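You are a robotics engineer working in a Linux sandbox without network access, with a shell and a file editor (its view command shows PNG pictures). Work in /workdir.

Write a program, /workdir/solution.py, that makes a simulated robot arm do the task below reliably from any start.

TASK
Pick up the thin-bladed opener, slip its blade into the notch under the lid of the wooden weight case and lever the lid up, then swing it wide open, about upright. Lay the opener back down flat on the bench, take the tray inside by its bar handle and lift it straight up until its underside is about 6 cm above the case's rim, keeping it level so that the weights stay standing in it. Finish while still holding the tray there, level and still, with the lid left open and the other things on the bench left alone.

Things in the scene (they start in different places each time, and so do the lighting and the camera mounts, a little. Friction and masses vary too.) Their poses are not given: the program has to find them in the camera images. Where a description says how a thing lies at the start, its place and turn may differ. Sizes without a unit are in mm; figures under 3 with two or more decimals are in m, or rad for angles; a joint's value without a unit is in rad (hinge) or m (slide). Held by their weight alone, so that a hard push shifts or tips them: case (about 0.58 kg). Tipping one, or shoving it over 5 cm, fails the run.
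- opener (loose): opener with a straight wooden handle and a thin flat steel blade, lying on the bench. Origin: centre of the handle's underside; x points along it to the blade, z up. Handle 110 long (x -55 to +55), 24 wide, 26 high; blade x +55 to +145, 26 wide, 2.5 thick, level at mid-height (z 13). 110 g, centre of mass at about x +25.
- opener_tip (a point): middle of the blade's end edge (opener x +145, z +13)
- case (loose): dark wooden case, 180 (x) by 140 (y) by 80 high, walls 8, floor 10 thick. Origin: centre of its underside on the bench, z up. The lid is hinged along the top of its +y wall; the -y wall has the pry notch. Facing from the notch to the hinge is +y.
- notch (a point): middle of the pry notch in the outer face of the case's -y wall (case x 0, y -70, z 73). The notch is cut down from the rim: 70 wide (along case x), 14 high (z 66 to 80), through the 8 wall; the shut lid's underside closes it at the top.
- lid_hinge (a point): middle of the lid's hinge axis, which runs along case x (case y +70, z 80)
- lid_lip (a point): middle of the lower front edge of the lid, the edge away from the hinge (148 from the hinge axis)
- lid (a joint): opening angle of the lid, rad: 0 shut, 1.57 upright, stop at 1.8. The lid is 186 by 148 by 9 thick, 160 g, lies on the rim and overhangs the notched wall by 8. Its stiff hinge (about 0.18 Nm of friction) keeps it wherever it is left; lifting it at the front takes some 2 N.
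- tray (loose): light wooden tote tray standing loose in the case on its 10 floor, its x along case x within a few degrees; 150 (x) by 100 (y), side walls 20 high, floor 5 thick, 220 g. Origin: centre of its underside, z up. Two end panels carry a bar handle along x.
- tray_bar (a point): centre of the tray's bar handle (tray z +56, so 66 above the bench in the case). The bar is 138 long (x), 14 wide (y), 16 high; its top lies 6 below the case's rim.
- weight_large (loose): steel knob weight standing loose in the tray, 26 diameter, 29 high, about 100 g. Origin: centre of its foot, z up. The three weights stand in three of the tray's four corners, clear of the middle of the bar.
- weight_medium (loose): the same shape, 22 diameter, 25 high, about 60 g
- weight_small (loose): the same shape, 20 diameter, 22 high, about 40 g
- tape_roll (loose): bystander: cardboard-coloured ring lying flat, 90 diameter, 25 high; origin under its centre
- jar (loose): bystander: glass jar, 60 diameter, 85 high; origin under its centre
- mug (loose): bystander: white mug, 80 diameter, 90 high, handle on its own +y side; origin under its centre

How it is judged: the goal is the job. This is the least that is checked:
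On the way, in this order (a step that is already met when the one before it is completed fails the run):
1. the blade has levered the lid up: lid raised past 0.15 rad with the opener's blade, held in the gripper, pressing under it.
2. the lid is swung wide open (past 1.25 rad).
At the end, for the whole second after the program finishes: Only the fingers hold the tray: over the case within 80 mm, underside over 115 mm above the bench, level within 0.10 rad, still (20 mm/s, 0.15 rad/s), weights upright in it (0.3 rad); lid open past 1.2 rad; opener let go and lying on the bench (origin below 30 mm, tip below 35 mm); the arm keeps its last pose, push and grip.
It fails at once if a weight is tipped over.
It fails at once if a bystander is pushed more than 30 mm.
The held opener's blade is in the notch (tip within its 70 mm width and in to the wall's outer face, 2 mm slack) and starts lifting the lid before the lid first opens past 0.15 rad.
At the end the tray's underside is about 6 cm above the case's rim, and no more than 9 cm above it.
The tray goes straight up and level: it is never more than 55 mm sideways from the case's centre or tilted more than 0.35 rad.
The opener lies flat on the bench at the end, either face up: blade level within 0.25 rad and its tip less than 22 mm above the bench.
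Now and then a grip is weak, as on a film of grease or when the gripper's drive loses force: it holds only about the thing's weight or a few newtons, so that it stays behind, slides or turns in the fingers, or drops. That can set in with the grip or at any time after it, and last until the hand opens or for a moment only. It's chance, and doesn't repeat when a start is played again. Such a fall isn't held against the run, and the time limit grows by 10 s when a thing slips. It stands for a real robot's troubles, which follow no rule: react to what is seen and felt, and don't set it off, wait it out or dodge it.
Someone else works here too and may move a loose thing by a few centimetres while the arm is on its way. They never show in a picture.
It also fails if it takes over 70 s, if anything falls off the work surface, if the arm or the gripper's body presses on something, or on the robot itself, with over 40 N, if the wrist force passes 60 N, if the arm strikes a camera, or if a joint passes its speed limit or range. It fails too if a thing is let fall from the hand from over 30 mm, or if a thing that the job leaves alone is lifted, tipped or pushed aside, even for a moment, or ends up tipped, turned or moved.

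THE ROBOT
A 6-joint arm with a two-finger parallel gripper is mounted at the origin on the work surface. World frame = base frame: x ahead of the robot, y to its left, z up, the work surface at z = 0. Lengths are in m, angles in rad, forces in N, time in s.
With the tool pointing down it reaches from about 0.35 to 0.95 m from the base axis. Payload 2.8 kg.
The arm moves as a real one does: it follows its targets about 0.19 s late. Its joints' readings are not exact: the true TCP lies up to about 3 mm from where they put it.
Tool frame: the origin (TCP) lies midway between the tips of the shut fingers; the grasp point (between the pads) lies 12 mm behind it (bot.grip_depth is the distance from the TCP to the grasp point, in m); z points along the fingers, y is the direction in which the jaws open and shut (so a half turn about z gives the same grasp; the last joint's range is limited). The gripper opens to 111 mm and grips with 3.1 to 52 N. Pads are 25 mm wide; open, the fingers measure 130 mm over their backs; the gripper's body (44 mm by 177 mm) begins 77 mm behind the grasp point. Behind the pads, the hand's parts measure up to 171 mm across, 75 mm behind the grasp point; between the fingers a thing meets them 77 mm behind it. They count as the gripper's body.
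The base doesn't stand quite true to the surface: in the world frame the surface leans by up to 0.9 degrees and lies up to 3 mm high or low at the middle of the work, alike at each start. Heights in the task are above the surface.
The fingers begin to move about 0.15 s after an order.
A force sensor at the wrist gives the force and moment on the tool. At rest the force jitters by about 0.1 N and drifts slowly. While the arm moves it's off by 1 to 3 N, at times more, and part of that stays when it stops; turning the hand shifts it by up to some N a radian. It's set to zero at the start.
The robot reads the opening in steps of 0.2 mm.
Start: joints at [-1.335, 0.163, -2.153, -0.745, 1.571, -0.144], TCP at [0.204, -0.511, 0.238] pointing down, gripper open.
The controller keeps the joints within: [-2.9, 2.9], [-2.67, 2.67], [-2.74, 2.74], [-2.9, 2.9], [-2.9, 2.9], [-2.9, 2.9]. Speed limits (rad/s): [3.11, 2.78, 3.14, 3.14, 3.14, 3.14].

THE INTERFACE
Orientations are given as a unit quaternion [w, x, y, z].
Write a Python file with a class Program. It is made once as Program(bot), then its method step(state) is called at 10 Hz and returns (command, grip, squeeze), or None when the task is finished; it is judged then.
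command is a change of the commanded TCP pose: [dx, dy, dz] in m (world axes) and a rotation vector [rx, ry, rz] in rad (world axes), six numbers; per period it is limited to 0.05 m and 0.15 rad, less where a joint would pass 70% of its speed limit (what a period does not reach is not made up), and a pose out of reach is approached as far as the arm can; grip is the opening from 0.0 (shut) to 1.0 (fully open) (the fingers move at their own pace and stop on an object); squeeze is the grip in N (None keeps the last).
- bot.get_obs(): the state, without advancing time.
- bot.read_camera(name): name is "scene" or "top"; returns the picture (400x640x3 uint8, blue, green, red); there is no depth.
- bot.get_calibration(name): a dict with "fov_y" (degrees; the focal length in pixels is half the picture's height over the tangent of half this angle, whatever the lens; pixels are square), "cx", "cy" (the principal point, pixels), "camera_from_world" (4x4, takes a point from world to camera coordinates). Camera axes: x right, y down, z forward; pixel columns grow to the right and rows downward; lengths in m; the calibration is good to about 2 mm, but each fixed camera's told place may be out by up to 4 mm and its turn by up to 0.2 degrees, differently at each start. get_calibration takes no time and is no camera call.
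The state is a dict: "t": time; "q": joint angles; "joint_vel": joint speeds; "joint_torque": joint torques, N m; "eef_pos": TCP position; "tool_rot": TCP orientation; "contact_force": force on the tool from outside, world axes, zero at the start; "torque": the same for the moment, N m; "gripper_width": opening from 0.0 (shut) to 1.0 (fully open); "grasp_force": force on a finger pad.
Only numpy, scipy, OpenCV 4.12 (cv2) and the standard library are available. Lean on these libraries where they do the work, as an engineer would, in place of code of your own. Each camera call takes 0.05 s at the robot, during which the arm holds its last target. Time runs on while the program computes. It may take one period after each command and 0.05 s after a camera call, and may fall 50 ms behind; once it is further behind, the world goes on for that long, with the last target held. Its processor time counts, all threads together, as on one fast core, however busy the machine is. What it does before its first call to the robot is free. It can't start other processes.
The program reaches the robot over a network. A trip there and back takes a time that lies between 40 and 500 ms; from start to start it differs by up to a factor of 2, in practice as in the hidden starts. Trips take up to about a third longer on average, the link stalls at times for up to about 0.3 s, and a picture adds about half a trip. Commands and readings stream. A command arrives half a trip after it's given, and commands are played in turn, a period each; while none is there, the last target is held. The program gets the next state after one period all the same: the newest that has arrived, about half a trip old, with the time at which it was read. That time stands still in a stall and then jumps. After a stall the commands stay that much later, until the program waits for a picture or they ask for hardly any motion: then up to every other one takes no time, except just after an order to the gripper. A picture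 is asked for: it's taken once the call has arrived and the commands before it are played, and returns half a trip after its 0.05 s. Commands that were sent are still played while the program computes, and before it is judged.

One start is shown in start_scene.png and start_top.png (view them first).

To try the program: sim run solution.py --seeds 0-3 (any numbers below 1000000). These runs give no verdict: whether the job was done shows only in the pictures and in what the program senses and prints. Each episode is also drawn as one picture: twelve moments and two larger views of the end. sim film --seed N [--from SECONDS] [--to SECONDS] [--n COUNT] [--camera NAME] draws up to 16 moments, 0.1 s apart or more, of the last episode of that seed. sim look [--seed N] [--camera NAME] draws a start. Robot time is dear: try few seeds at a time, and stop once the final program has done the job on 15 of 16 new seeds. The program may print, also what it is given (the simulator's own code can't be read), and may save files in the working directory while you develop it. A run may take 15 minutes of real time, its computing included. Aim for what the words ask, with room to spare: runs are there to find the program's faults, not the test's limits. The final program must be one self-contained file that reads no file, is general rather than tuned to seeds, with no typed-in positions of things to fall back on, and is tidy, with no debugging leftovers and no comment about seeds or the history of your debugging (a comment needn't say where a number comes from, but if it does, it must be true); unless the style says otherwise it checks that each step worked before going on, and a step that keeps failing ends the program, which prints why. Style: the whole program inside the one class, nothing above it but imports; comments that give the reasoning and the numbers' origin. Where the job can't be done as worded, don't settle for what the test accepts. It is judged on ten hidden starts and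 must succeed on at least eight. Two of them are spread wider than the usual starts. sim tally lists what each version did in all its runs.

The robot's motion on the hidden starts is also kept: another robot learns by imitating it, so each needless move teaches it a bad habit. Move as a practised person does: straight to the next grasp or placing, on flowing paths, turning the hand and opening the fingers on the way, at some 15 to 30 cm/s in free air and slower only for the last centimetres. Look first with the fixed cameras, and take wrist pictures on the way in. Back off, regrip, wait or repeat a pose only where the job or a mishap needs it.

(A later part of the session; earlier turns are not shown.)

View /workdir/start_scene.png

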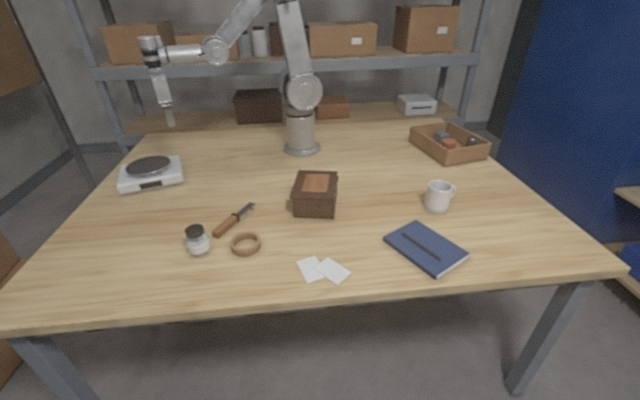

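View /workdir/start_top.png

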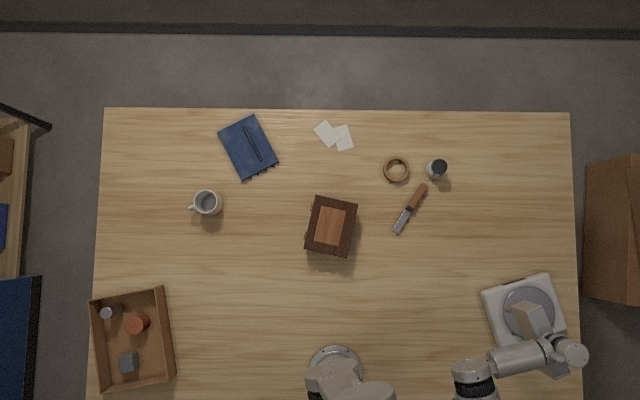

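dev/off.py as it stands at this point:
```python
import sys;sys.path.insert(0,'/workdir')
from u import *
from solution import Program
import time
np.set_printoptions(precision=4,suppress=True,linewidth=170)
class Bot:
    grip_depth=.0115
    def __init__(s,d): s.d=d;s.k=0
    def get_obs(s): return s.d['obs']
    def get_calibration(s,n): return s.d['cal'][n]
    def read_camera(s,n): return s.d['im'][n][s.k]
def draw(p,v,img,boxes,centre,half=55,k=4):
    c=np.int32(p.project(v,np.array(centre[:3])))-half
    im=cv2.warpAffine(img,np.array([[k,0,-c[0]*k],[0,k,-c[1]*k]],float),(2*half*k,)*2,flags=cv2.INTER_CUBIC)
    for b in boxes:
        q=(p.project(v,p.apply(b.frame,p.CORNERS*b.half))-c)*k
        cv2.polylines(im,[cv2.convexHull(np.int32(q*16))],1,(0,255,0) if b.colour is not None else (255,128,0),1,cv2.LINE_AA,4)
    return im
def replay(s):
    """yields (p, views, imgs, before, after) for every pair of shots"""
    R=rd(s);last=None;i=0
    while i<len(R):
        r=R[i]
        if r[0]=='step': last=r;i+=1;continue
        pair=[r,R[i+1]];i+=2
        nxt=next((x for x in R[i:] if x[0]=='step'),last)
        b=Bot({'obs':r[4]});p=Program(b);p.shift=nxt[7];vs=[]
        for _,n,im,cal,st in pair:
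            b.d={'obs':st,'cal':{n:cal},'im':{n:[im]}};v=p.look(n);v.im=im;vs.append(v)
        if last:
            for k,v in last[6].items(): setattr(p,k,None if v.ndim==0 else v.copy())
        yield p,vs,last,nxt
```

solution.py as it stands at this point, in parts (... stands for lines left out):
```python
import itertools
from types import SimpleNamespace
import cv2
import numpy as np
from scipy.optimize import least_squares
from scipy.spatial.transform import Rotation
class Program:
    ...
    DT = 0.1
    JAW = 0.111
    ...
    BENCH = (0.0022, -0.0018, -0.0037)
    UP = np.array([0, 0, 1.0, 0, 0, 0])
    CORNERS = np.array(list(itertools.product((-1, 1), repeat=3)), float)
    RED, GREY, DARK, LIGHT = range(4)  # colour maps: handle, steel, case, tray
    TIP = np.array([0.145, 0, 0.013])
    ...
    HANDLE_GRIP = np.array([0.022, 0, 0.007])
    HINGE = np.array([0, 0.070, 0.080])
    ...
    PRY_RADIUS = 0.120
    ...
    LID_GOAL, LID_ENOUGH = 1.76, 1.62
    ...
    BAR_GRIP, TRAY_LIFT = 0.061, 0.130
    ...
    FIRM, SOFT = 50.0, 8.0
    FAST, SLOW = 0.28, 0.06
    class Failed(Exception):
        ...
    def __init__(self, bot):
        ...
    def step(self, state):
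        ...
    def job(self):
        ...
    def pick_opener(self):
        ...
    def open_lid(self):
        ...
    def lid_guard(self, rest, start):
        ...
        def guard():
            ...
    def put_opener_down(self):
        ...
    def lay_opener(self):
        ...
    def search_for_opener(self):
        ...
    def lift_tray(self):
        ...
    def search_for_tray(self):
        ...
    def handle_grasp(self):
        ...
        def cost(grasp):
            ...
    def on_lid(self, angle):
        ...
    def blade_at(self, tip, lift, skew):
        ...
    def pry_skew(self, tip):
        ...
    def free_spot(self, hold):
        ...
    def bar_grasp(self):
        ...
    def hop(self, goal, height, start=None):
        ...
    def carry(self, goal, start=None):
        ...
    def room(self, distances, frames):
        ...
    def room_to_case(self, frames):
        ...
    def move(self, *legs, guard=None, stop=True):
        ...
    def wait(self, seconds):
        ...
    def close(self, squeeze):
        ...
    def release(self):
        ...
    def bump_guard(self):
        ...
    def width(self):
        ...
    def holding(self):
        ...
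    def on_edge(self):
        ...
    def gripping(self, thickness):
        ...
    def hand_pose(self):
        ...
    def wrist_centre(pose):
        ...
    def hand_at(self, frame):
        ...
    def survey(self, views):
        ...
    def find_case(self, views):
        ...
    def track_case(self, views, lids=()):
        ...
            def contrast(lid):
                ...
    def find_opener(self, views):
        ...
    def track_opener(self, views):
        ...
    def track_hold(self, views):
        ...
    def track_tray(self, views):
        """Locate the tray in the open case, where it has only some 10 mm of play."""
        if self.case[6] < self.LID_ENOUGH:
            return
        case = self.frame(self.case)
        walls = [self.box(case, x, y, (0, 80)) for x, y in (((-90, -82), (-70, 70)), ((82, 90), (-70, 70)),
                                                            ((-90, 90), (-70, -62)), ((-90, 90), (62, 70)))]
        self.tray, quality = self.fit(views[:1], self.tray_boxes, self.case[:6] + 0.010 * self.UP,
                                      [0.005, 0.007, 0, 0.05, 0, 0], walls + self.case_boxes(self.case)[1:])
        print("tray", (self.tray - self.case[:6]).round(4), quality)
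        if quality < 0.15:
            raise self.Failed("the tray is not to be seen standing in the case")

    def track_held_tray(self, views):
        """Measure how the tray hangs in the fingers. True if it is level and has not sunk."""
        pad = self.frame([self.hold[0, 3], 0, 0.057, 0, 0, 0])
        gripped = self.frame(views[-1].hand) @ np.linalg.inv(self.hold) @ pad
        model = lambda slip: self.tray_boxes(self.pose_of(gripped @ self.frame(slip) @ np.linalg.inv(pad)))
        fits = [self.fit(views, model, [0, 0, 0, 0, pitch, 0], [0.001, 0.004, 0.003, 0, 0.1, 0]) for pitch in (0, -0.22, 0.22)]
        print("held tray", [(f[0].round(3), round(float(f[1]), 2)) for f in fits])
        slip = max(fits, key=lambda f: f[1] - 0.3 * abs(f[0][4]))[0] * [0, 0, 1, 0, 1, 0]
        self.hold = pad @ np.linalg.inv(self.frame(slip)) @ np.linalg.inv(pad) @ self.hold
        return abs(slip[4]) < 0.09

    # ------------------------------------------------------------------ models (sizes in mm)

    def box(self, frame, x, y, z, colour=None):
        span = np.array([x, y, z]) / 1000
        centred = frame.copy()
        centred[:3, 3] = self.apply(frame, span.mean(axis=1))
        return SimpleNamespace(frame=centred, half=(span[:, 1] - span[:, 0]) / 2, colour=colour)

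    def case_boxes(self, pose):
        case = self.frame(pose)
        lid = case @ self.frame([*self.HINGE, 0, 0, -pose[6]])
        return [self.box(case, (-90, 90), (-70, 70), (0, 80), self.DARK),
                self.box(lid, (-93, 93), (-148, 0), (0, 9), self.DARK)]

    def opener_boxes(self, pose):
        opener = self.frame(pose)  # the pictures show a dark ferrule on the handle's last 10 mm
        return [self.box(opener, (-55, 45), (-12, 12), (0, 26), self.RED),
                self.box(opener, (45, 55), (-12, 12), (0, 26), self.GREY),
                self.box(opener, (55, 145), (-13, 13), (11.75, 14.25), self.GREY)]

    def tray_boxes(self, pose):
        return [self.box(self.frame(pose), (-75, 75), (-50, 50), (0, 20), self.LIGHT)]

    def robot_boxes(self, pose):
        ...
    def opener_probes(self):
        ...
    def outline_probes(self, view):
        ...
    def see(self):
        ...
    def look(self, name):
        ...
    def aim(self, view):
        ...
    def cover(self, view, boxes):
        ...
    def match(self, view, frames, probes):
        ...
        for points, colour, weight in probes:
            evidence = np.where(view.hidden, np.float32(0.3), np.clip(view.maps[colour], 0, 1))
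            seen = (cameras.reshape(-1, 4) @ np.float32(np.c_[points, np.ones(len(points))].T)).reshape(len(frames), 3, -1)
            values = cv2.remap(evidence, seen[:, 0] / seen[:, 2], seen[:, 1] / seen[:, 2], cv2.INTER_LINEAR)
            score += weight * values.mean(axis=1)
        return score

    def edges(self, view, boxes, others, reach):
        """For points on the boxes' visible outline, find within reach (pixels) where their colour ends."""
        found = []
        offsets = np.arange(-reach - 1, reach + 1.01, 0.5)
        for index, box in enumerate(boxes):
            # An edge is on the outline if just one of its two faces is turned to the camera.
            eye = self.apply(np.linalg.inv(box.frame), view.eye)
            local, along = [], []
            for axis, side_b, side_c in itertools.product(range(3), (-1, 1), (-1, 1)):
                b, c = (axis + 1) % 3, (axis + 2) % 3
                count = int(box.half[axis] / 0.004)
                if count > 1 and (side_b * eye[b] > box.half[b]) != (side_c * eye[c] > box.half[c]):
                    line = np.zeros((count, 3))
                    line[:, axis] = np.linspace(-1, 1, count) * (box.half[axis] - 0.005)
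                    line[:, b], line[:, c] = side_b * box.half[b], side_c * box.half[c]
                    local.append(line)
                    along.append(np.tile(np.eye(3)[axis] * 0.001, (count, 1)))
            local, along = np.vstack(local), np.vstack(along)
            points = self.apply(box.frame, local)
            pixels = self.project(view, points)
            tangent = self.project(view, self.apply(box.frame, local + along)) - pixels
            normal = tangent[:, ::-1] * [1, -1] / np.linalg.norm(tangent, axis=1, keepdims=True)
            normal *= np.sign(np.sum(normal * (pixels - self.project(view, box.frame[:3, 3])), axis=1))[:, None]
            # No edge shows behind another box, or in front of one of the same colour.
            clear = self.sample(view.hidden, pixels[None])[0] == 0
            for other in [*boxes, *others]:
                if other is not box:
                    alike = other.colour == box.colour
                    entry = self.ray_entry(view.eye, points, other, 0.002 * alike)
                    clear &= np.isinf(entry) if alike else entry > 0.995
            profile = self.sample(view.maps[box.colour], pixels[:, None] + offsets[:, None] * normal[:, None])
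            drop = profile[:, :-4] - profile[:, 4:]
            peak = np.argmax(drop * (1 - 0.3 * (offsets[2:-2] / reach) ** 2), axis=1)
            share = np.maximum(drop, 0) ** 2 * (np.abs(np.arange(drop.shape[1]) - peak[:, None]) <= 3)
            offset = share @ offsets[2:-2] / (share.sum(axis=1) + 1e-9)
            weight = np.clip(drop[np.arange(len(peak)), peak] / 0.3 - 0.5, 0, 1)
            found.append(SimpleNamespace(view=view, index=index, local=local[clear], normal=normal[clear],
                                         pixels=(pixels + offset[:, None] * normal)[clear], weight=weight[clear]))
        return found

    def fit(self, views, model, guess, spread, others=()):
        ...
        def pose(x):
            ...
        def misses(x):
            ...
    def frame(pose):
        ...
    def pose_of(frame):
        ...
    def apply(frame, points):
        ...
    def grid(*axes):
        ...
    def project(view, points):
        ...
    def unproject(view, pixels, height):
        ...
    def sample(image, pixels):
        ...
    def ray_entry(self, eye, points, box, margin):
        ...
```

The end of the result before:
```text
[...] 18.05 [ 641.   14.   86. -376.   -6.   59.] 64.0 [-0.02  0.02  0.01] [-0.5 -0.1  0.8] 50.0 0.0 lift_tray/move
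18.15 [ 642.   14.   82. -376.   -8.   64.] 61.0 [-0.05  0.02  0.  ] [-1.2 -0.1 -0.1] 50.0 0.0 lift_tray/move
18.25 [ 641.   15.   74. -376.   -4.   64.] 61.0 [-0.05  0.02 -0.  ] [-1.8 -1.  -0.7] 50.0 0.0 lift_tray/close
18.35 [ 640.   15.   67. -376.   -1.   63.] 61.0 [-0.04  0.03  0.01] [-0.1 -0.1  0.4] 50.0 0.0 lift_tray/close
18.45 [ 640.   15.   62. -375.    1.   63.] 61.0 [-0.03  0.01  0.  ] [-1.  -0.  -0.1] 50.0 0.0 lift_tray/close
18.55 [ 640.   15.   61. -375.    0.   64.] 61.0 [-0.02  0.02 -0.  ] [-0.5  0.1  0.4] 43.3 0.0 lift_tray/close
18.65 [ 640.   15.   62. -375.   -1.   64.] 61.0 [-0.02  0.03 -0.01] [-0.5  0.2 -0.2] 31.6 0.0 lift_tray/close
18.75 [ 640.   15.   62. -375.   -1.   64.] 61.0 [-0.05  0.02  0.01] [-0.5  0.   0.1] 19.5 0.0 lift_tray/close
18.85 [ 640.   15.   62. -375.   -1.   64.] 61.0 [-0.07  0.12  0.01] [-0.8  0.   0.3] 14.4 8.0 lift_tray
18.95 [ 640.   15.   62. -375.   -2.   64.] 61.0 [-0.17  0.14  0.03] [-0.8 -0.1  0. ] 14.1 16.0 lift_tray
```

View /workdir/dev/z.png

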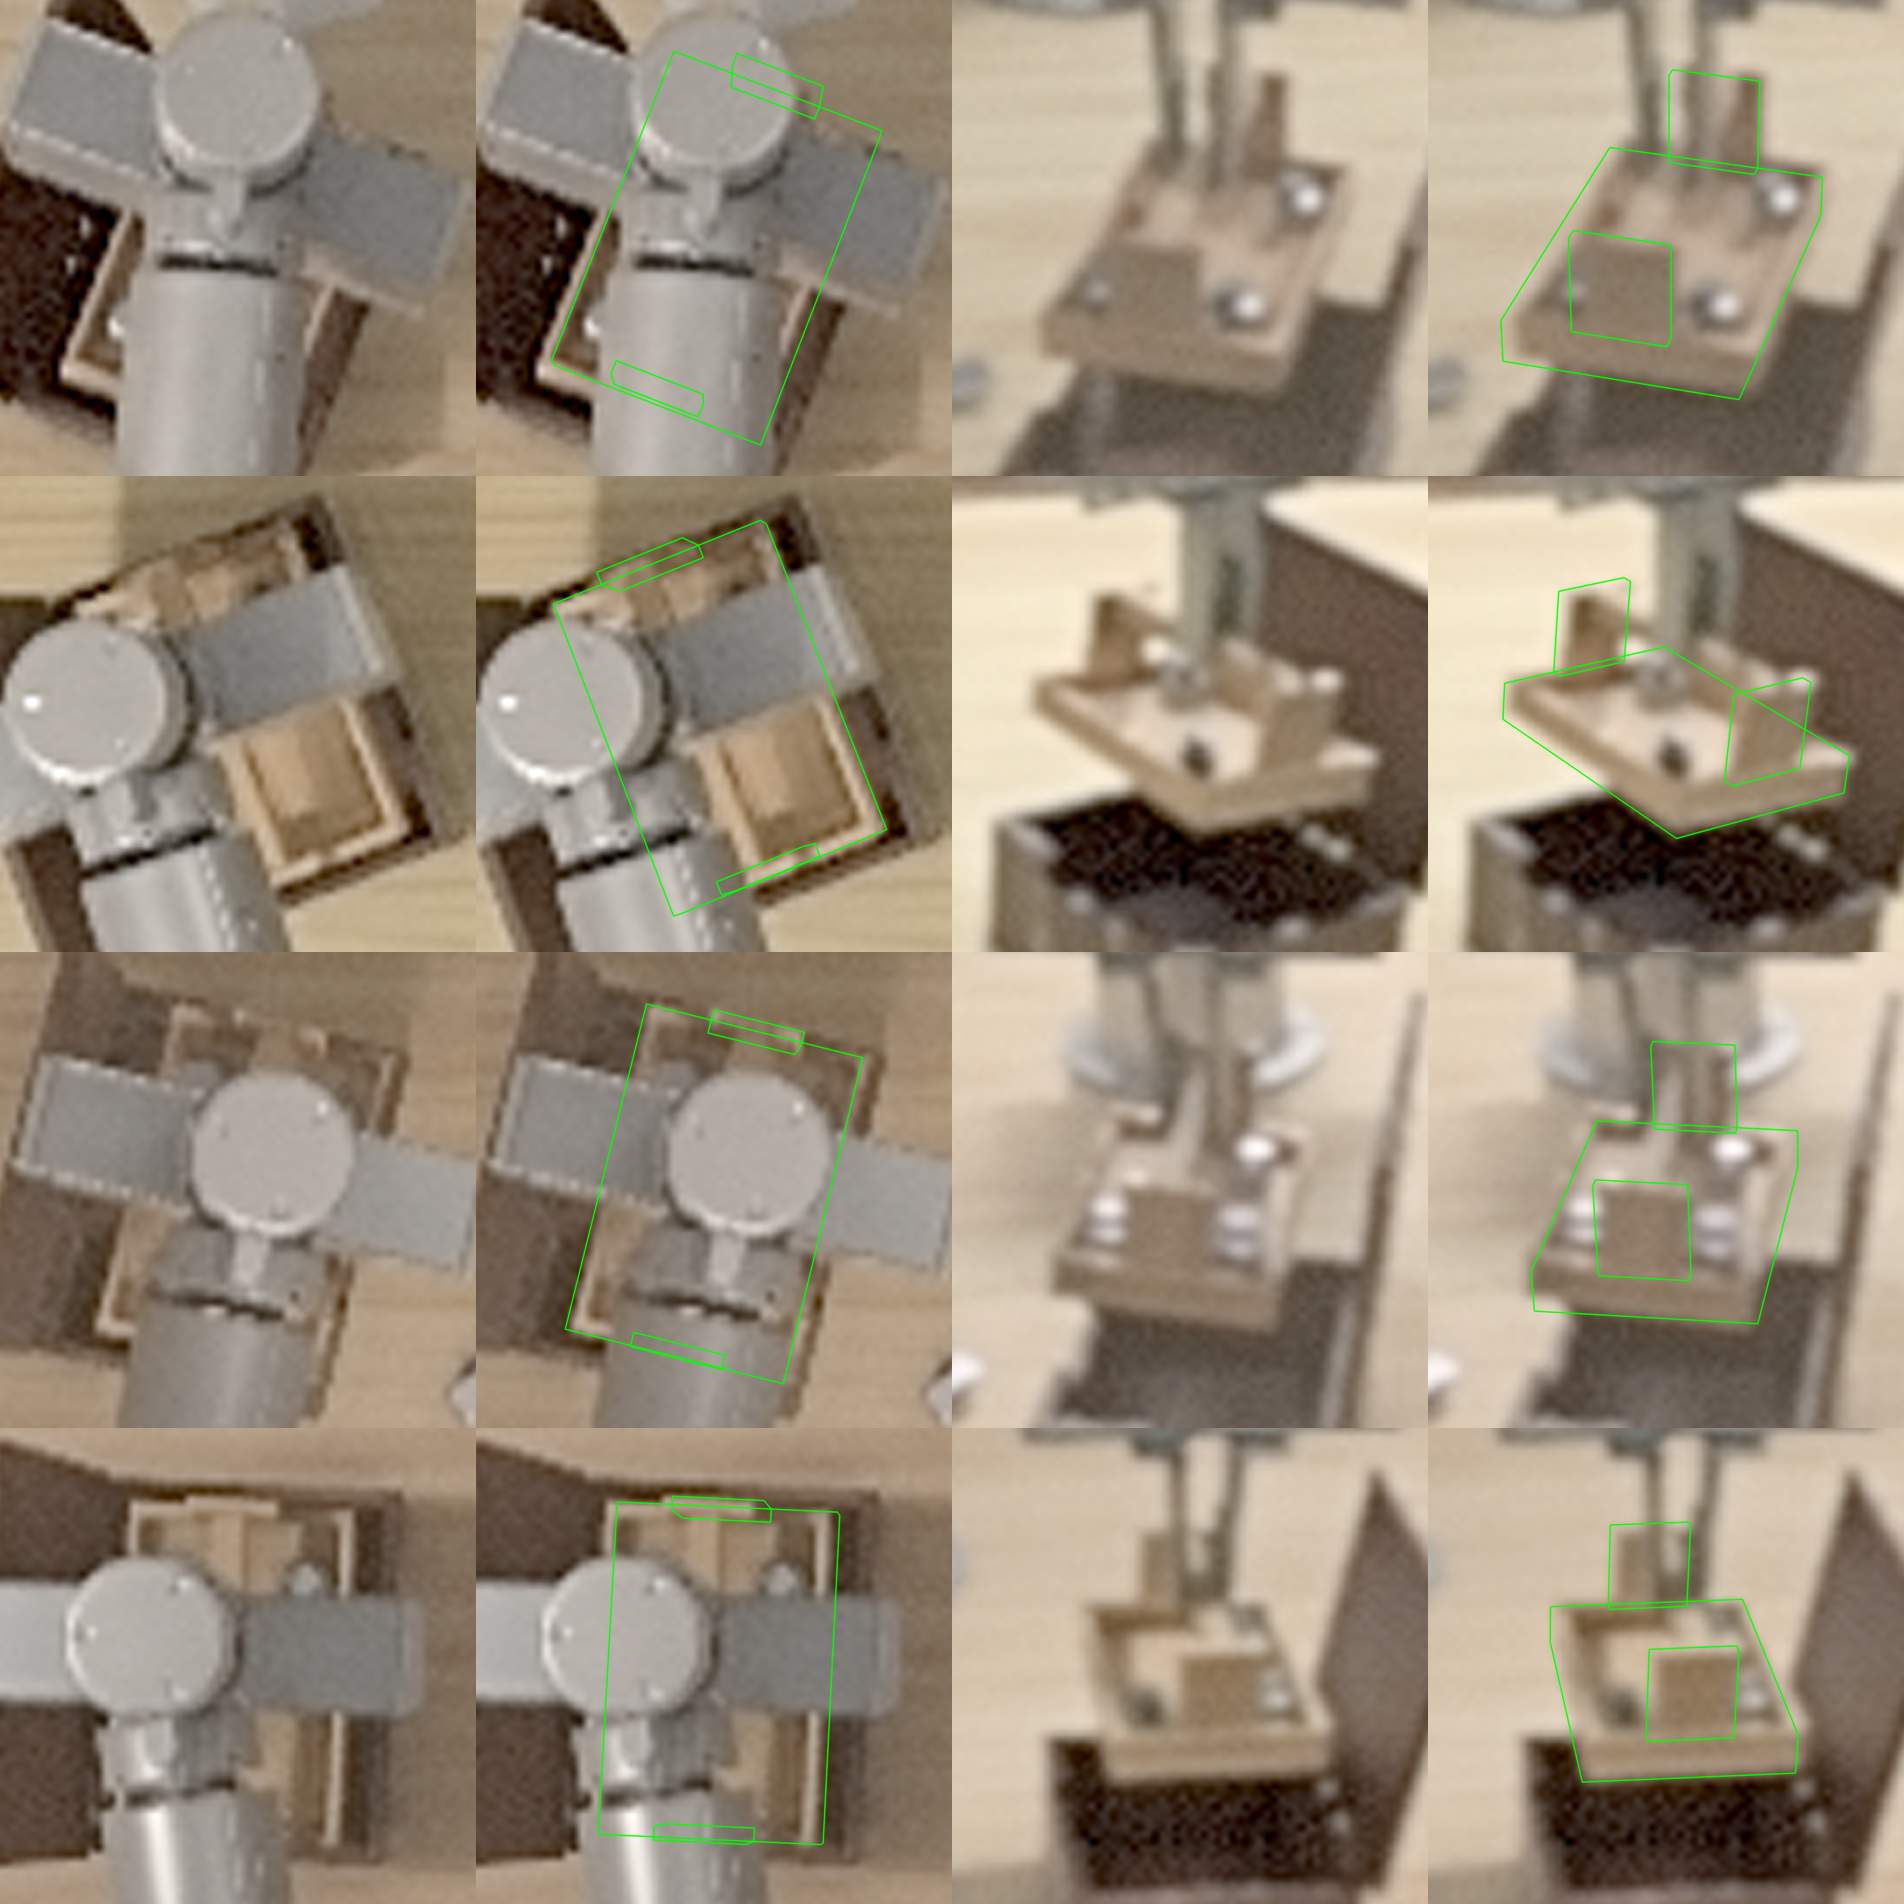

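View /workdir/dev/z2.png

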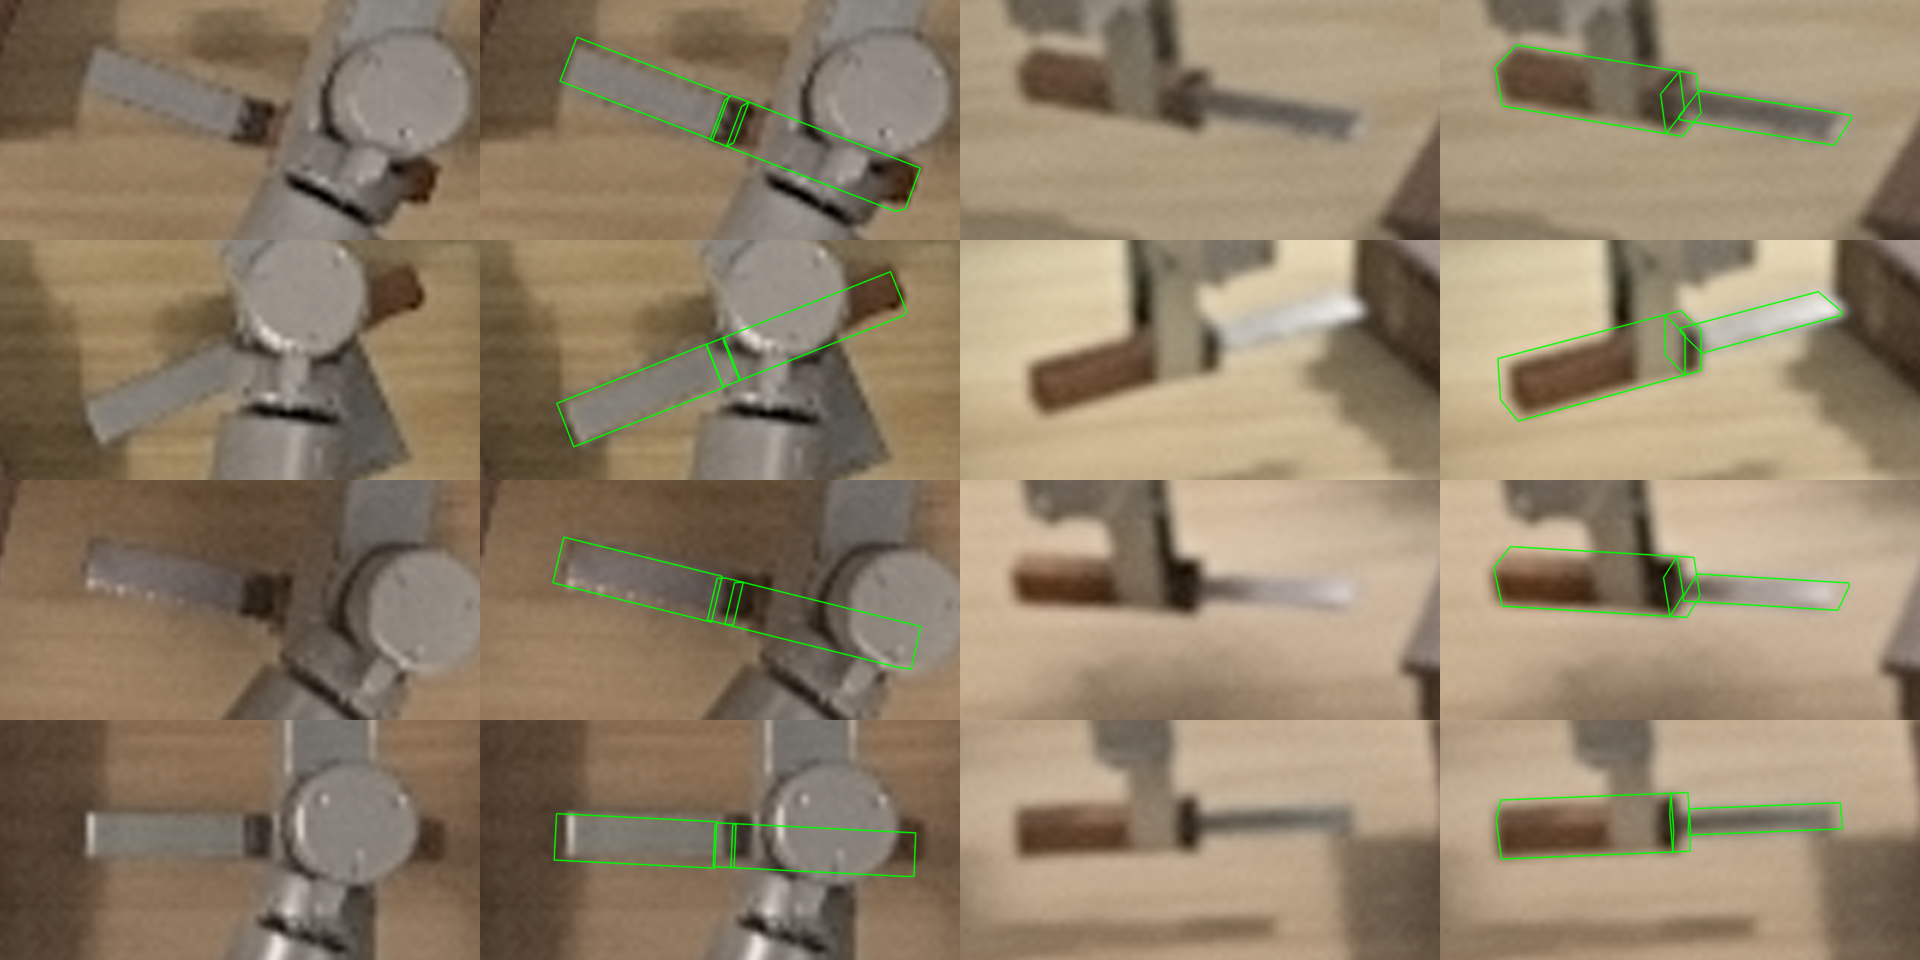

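```bash
cd /workdir/dev; cat > t5.py <<'E'
from off import *
import io,contextlib
A=[];M=[]
for s in range(20):
    d=load(s);b=Bot(d);p=Program(b);v=p.see()
    with contextlib.redirect_stdout(io.StringIO()): p.survey(v)
    op=p.fit(v[:1],p.opener_boxes,p.opener,[.01,.01,0,.1,0,0])[0]
    g=p.grid(np.arange(-75,165,.25)/1000,np.arange(-25,25,.25)/1000,[0.]);g[:,2]=np.where(g[:,0]<.056,.022,.014)
    px=p.project(v[0],p.apply(p.frame(op),g)).reshape(960,200,2).transpose(1,0,2).copy()
    A.append(cv2.remap(d['im']['top'][0],px.astype(np.float32),None,cv2.INTER_CUBIC))
    M.append([p.sample(m,px)[80:120].mean(0) for m in v[0].maps[:3]])
a=np.uint8(np.mean(A,0))
for x in (-55,45,55,145): cv2.line(a,((x+75)*4,0),((x+75)*4,30),(0,255,0))
cv2.imwrite('z.png',grid([a]+A[:13],2))
M=np.array(M);x=np.arange(-75,165,.25)/10
plot([(n,x,M[:6,i].T) for i,n in enumerate(('red','grey','dark'))]+[('mean',x,M.mean(0).T)],'z2.png')
E
python3 t5.py
```

View /workdir/dev/z.png

View /workdir/dev/z2.png

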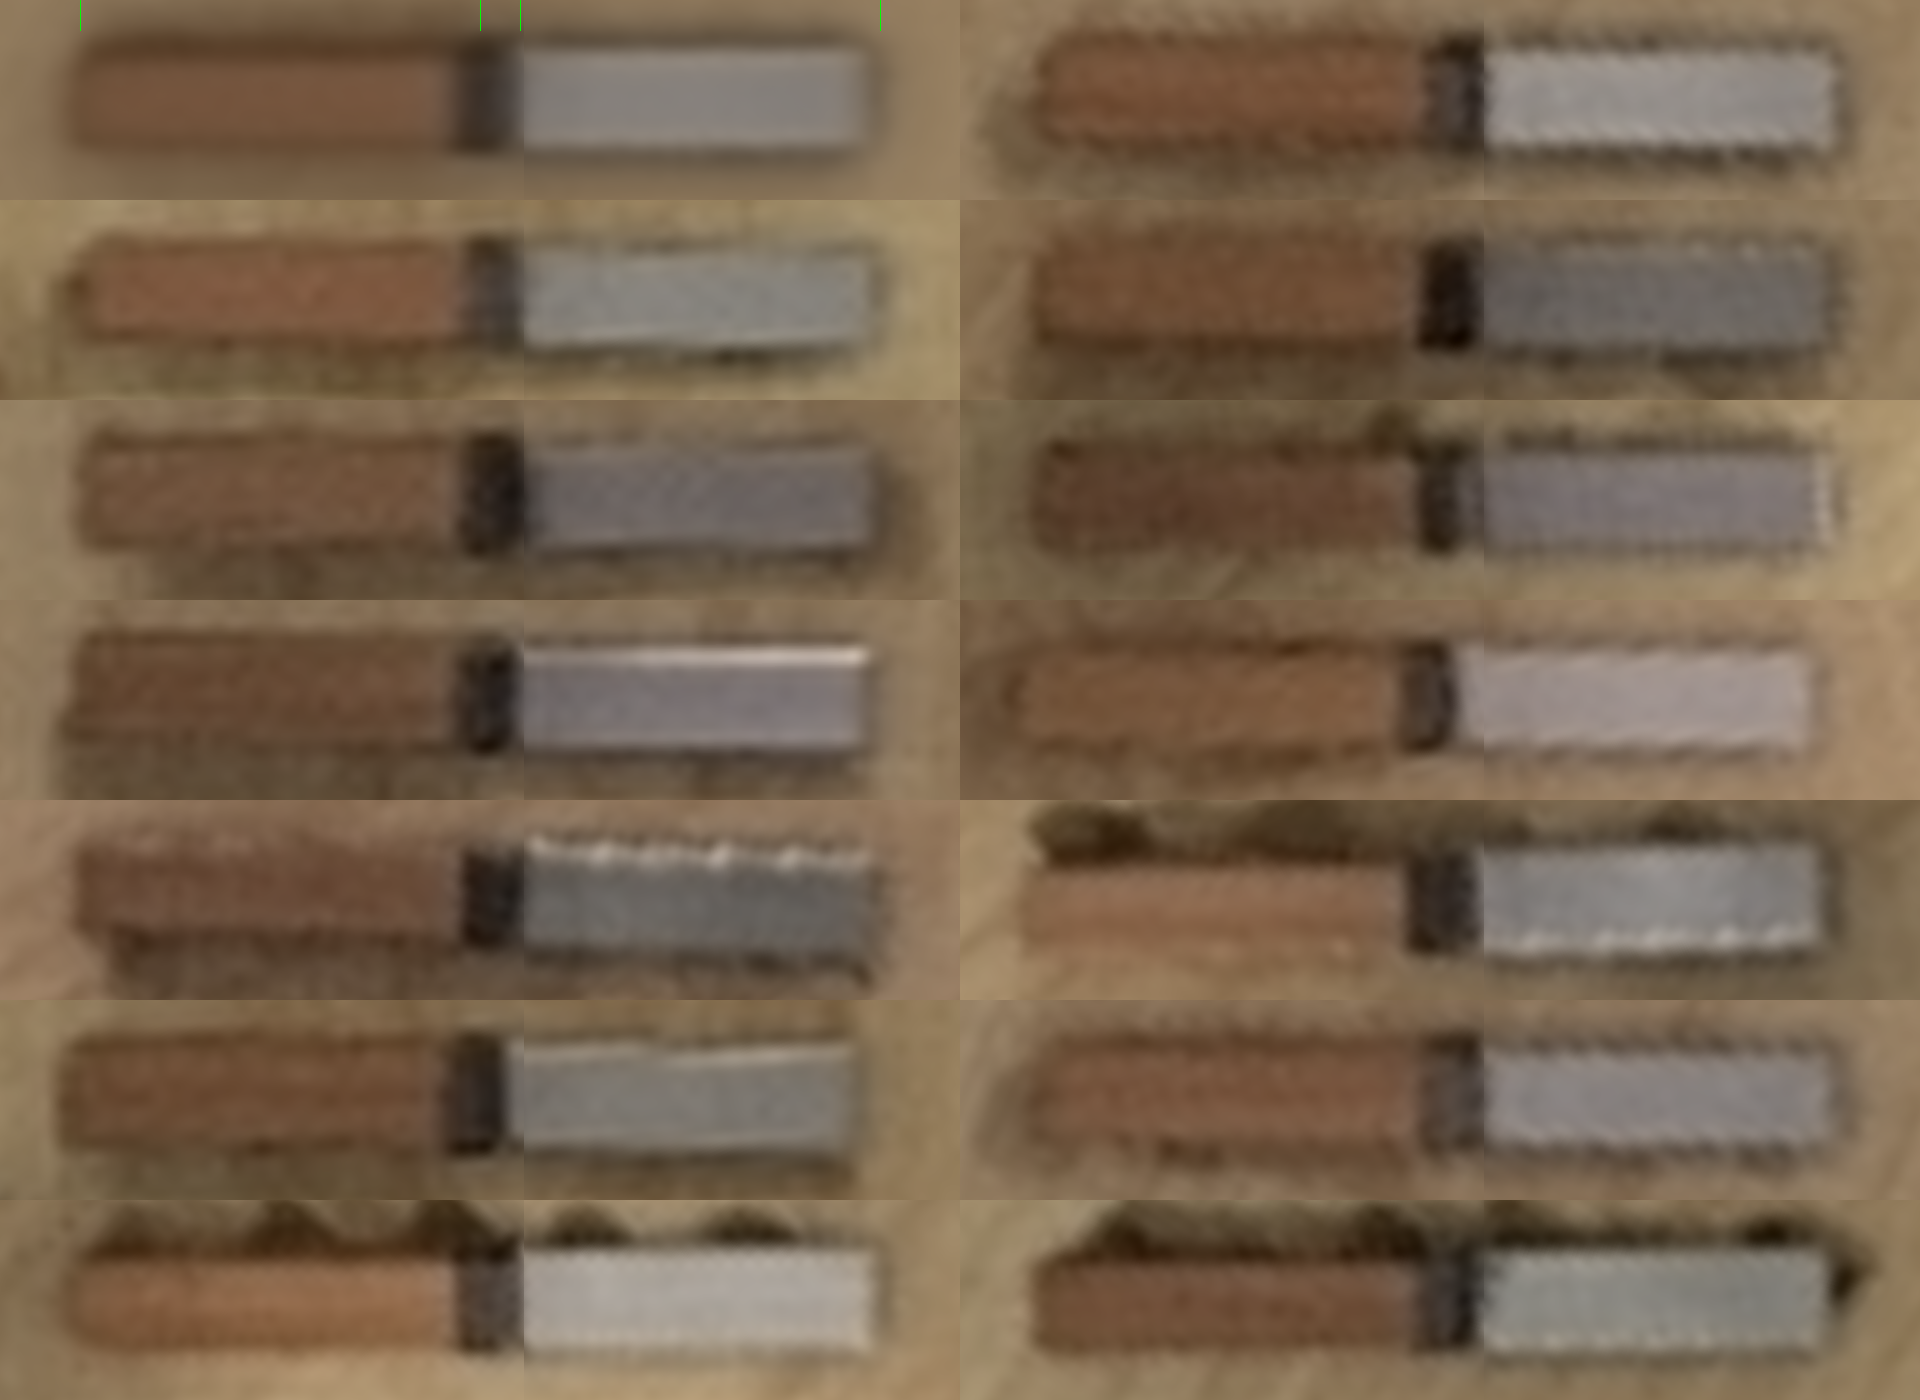

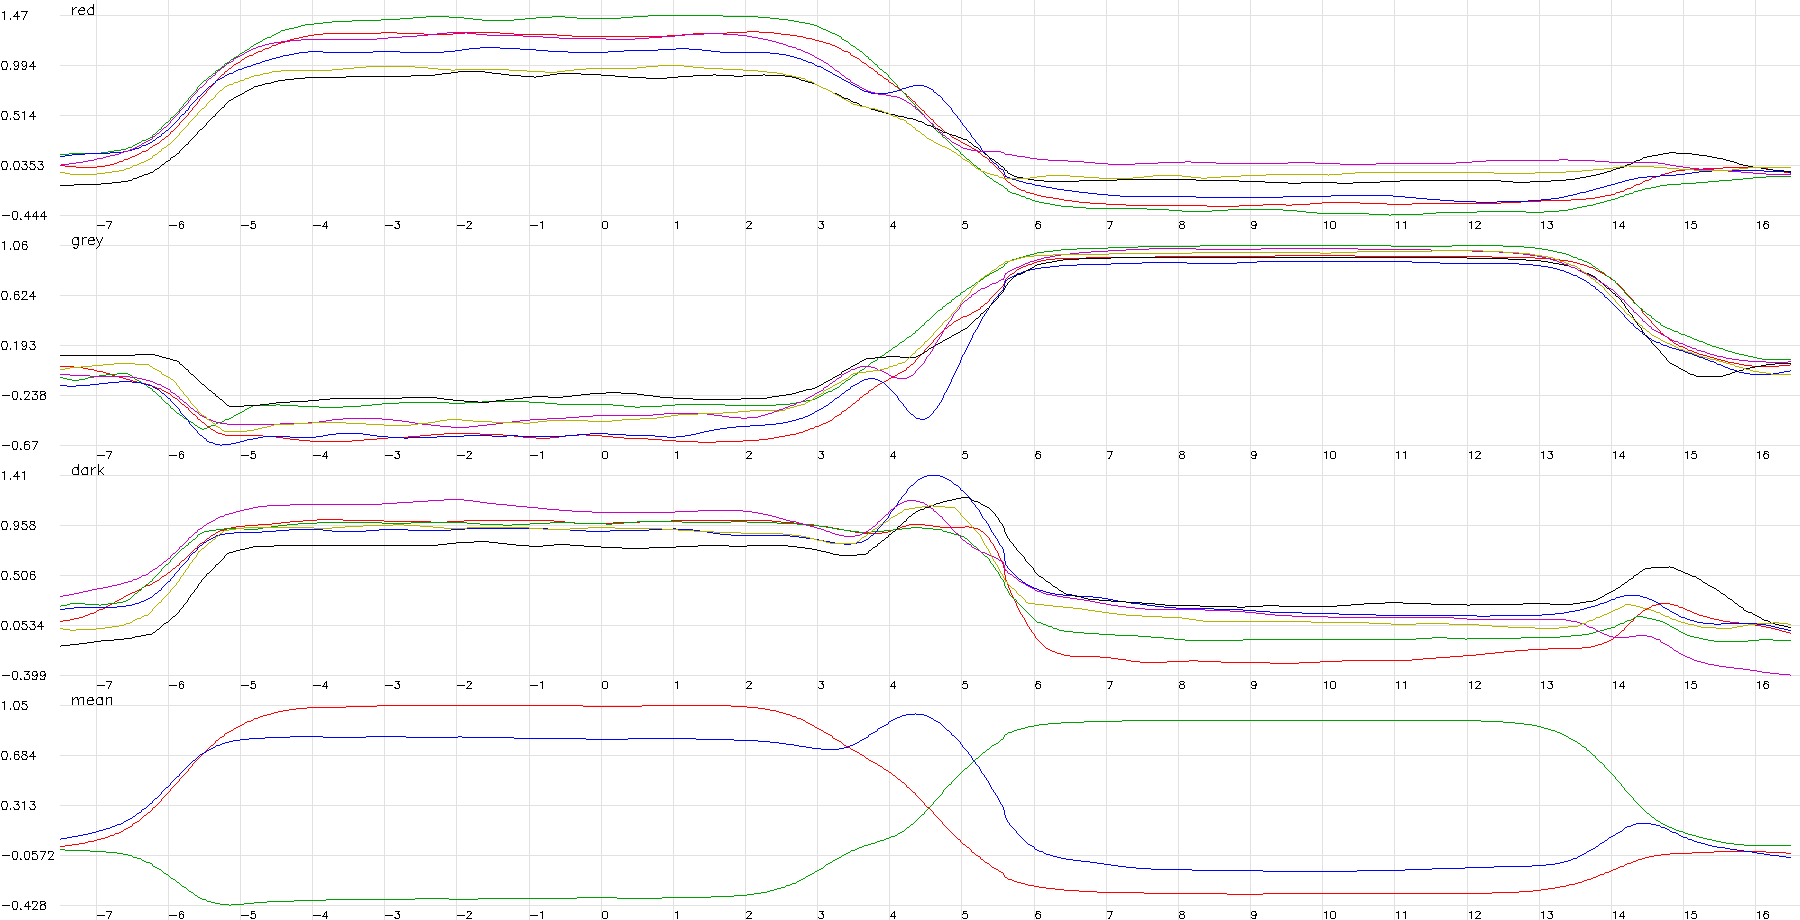

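```bash
cd /workdir; cat > dev/ed.py <<'E'
s=open('/workdir/solution.py').read()
def rep(a,b):
    global s
    assert s.count(a)==1,(s.count(a),a)
    s=s.replace(a,b)
def between(a,b,new):
    global s
    i=s.index(a);j=s.index(b,i);s=s[:i]+new+s[j:]
def save(): open('/workdir/solution.py','w').write(s)
E
cd dev; python3 - <<'E'
from ed import *
rep("last 10 mm","last 14 mm");rep("(-55, 45)","(-55, 41)");rep("(45, 55), (-12, 12), (0, 26), self.GREY","(41, 55), (-12, 12), (0, 26), self.DARK")
between("    def edges(","            profile = self.sample",'''    def trace(self, view, box, creases=False):
        """Points along the box's outline in this view (and its other visible edges, if creases).

        Returns them in the box's frame and in the bench frame, their pixels, the outward normals in
        the picture, and which of them the robot leaves in sight.
        """
        eye = self.apply(np.linalg.inv(box.frame), view.eye)
        local, along = [], []
        for axis, side_b, side_c in itertools.product(range(3), (-1, 1), (-1, 1)):
            b, c = (axis + 1) % 3, (axis + 2) % 3
            faces_seen = int(side_b * eye[b] > box.half[b]) + int(side_c * eye[c] > box.half[c])
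            if box.half[axis] > 0.006 and (faces_seen == 1 or creases and faces_seen):
                # Short edges get more than their share: they alone fix a long thing's place along itself.
                line = np.zeros((max(int(box.half[axis] / 0.004), 6), 3))
                line[:, axis] = np.linspace(-1, 1, len(line)) * (box.half[axis] - 0.005)
                line[:, b], line[:, c] = side_b * box.half[b], side_c * box.half[c]
                local.append(line)
                along.append(np.tile(np.eye(3)[axis] * 0.001, (len(line), 1)))
        local, along = np.vstack(local), np.vstack(along)
        points = self.apply(box.frame, local)
        pixels = self.project(view, points)
        tangent = self.project(view, self.apply(box.frame, local + along)) - pixels
        normal = tangent[:, ::-1] * [1, -1] / np.linalg.norm(tangent, axis=1, keepdims=True)
        normal *= np.sign(np.sum(normal * (pixels - self.project(view, box.frame[:3, 3])), axis=1))[:, None]
        return local, points, pixels, normal, self.sample(view.hidden, pixels[None])[0] == 0

    def edges(self, view, boxes, others, reach):
        """For points on the boxes' visible outline, find within reach (pixels) where their colour ends."""
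        found = []
        offsets = np.arange(-reach - 1, reach + 1.01, 0.5)
        for index, box in enumerate(boxes):
            local, points, pixels, normal, clear = self.trace(view, box)
            for other in others:
                clear &= self.ray_entry(view.eye, points, other, 0) > 0.995
            for other in boxes:
                # No edge can be measured where a part meets a dark one, whose colour is mostly noise.
                if other is not box and other.colour == self.DARK:
                    clear &= np.isinf(self.ray_entry(view.eye, points, other, 0.002))
''')
between("    def track_held_tray","    # ------------------------------------------------------------------ models",'''    def track_held_tray(self, views):
        """Measure how the tray hangs in the fingers. True if it is level.

        It is as light as the bench, so no one colour outlines it. Instead all its edges are laid
        over the pictures at a range of tilts, and scored by the change in brightness across them.
        """
        pad = self.frame([self.hold[0, 3], 0, 0.057, 0, 0, 0])
        gripped = self.frame(views[-1].hand) @ np.linalg.inv(self.hold) @ pad
        boxes = self.tray_boxes(self.pose_of(gripped @ np.linalg.inv(pad)))
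        near = np.arange(-0.005, 0.0051, 0.0025)
        slips = self.grid(near, near, near - 0.0025, [0], np.arange(-0.36, 0.37, 0.04), [0])
        moves = gripped @ self.frame(slips) @ np.linalg.inv(gripped)
        scores = []
        for view, box in itertools.product(views, boxes):
            _, points, _, normal, clear = self.trace(view, box, creases=True)
            for other in boxes[1:]:
                clear &= self.ray_entry(view.eye, points, other, -0.001) > 0.999
            if clear.any():
                pixels = self.project(view, self.apply(moves, points[clear][::2]))
                sides = [self.sample(view.maps[self.LIGHT], pixels + side * normal[clear][::2]) for side in (-0.8, 0.8)]
                scores.append(np.tanh(np.abs(sides[0] - sides[1]) / 0.25))
        score = np.hstack(scores).mean(axis=1)
        self.dbg = score.reshape(-1, 19).max(axis=0), slips[score.argmax()]
        level = np.abs(slips[:, 4]) < 0.05
        best = np.argmax(score * (1 + 0.08 * level))
        self.hold = pad @ np.linalg.inv(self.frame(slips[best] * [0, 0, 1, 0, 1, 0])) @ np.linalg.inv(pad) @ self.hold
        return level[best]

''')
rep('''        return [self.box(self.frame(pose), (-75, 75), (-50, 50), (0, 20), self.LIGHT)]
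''','''        tray = self.frame(pose)  # the end panels' width is taken from pictures
        return [self.box(tray, (-75, 75), (-50, 50), (0, 20), self.LIGHT),
                self.box(tray, (-69, 69), (-7, 7), (48, 64), self.LIGHT),
                self.box(tray, (-75, -69), (-20, 20), (20, 64), self.LIGHT),
                self.box(tray, (69, 75), (-20, 20), (20, 64), self.LIGHT)]
''')
rep("self.fit(views[:1], self.tray_boxes, self","self.fit(views[:1], lambda pose: self.tray_boxes(pose)[:1], self")
save()
E
cat > t6.py <<'E'
from off import *
np.set_printoptions(precision=2)
for s in map(int,sys.argv[1].split(',')):
    for p,vs,a,b in replay(s):
        if a and 'lift_tray' in a[4] and a[2][2]>.17:
            t=time.process_time();r=p.track_held_tray(vs);print(s,r,p.dbg[0]/p.dbg[0].max(),p.dbg[1]*1000,round(time.process_time()-t,3))
        if a and 'open_lid' in a[4]:
            p.case=b[6]['case'];p.track_hold(vs)
E
python3 t6.py 0,1,6,13
```

```text
hold [-0.  0.  0.  0.  0.  0.] [-0.    0.    0.    0.    0.05  0.  ] 0.6600375 0.3889356041327119
hold [-0.01  0.    0.    0.    0.    0.  ] [-0.    0.    0.    0.   -0.03  0.  ] 0.65418124 0.38025126978755
0 True [0.73 0.71 0.74 0.75 0.79 0.84 0.83 0.88 0.92 0.97 1.   0.99 0.93 0.84 0.82 0.78 0.74 0.71 0.68] [-5.  5. -0.  0. 40.  0.] 0.019
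hold [0.01 0.   0.   0.   0.   0.  ] [ 0.   -0.   -0.    0.    0.02  0.  ] 0.7106864 0.4429938141256571
hold [-0.01  0.    0.    0.    0.    0.  ] [-0.   -0.    0.    0.   -0.05  0.  ] 0.74005973 0.5211540404707193
1 True [0.65 0.7  0.76 0.81 0.84 0.89 0.95 0.98 1.   0.97 0.99 0.93 0.89 0.89 0.85 0.78 0.73 0.72 0.69] [ -2.5   0.    2.5   0.  -40.    0. ] 0.021
1 True [0.63 0.7  0.77 0.83 0.86 0.9  0.96 0.99 1.   1.   0.98 0.96 0.92 0.92 0.9  0.83 0.79 0.75 0.73] [ -2.5   0.    2.5   0.  -40.    0. ] 0.021
1 True [0.66 0.71 0.77 0.82 0.85 0.89 0.95 0.99 1.   0.99 0.99 0.96 0.93 0.92 0.87 0.81 0.76 0.73 0.7 ] [ -5.    0.    2.5   0.  -40.    0. ] 0.021
1 True [0.65 0.7  0.77 0.82 0.85 0.88 0.94 0.99 1.   1.   0.99 0.95 0.91 0.92 0.87 0.81 0.76 0.73 0.69] [ -5.    0.    2.5   0.  -40.    0. ] 0.021
hold [-0.  0.  0.  0.  0.  0.] [-0.   -0.   -0.    0.    0.02  0.  ] 0.6387926 0.42954406328499317
hold [-0.01  0.    0.    0.    0.    0.  ] [-0.01  0.   -0.    0.    0.03  0.  ] 0.68443984 0.4563822075724602
6 True [0.87 0.92 0.92 0.93 0.94 0.93 0.98 0.98 0.98 1.   0.97 0.94 0.88 0.84 0.8  0.74 0.69 0.67 0.67] [-2.5  0.  -2.5  0.  -0.   0. ] 0.02
hold [-0.  0.  0.  0.  0.  0.] [-0.   -0.    0.    0.    0.01  0.  ] 0.6696454 0.3560757413506508
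hold [-0.  0.  0.  0.  0.  0.] [ 0.   -0.    0.    0.    0.03  0.  ] 0.5849608 0.3759193392470479
13 True [0.83 0.86 0.86 0.9  0.9  0.92 0.93 0.96 0.97 1.   0.98 0.93 0.84 0.82 0.78 0.75 0.73 0.72 0.71] [-2.5  5.  -2.5  0.  -0.   0. ] 0.02
13 True [0.92 0.91 0.9  0.87 0.88 0.86 0.88 0.92 0.94 0.96 0.97 0.97 1.   0.99 0.93 0.83 0.77 0.77 0.78] [ -5.    5.    2.5   0.  120.    0. ] 0.022
13 True [0.97 1.   1.   0.98 0.95 0.94 0.9  0.92 0.94 0.95 0.96 0.96 0.97 0.99 0.95 0.89 0.86 0.8  0.78] [  -5.     2.5    2.5    0.  -320.     0. ] 0.02
13 True [0.97 0.96 0.99 0.99 0.97 0.96 0.9  0.92 0.96 0.97 0.99 1.   0.99 0.99 0.96 0.94 0.93 0.89 0.82] [ 5.   2.5  2.5  0.  80.   0. ] 0.02
```

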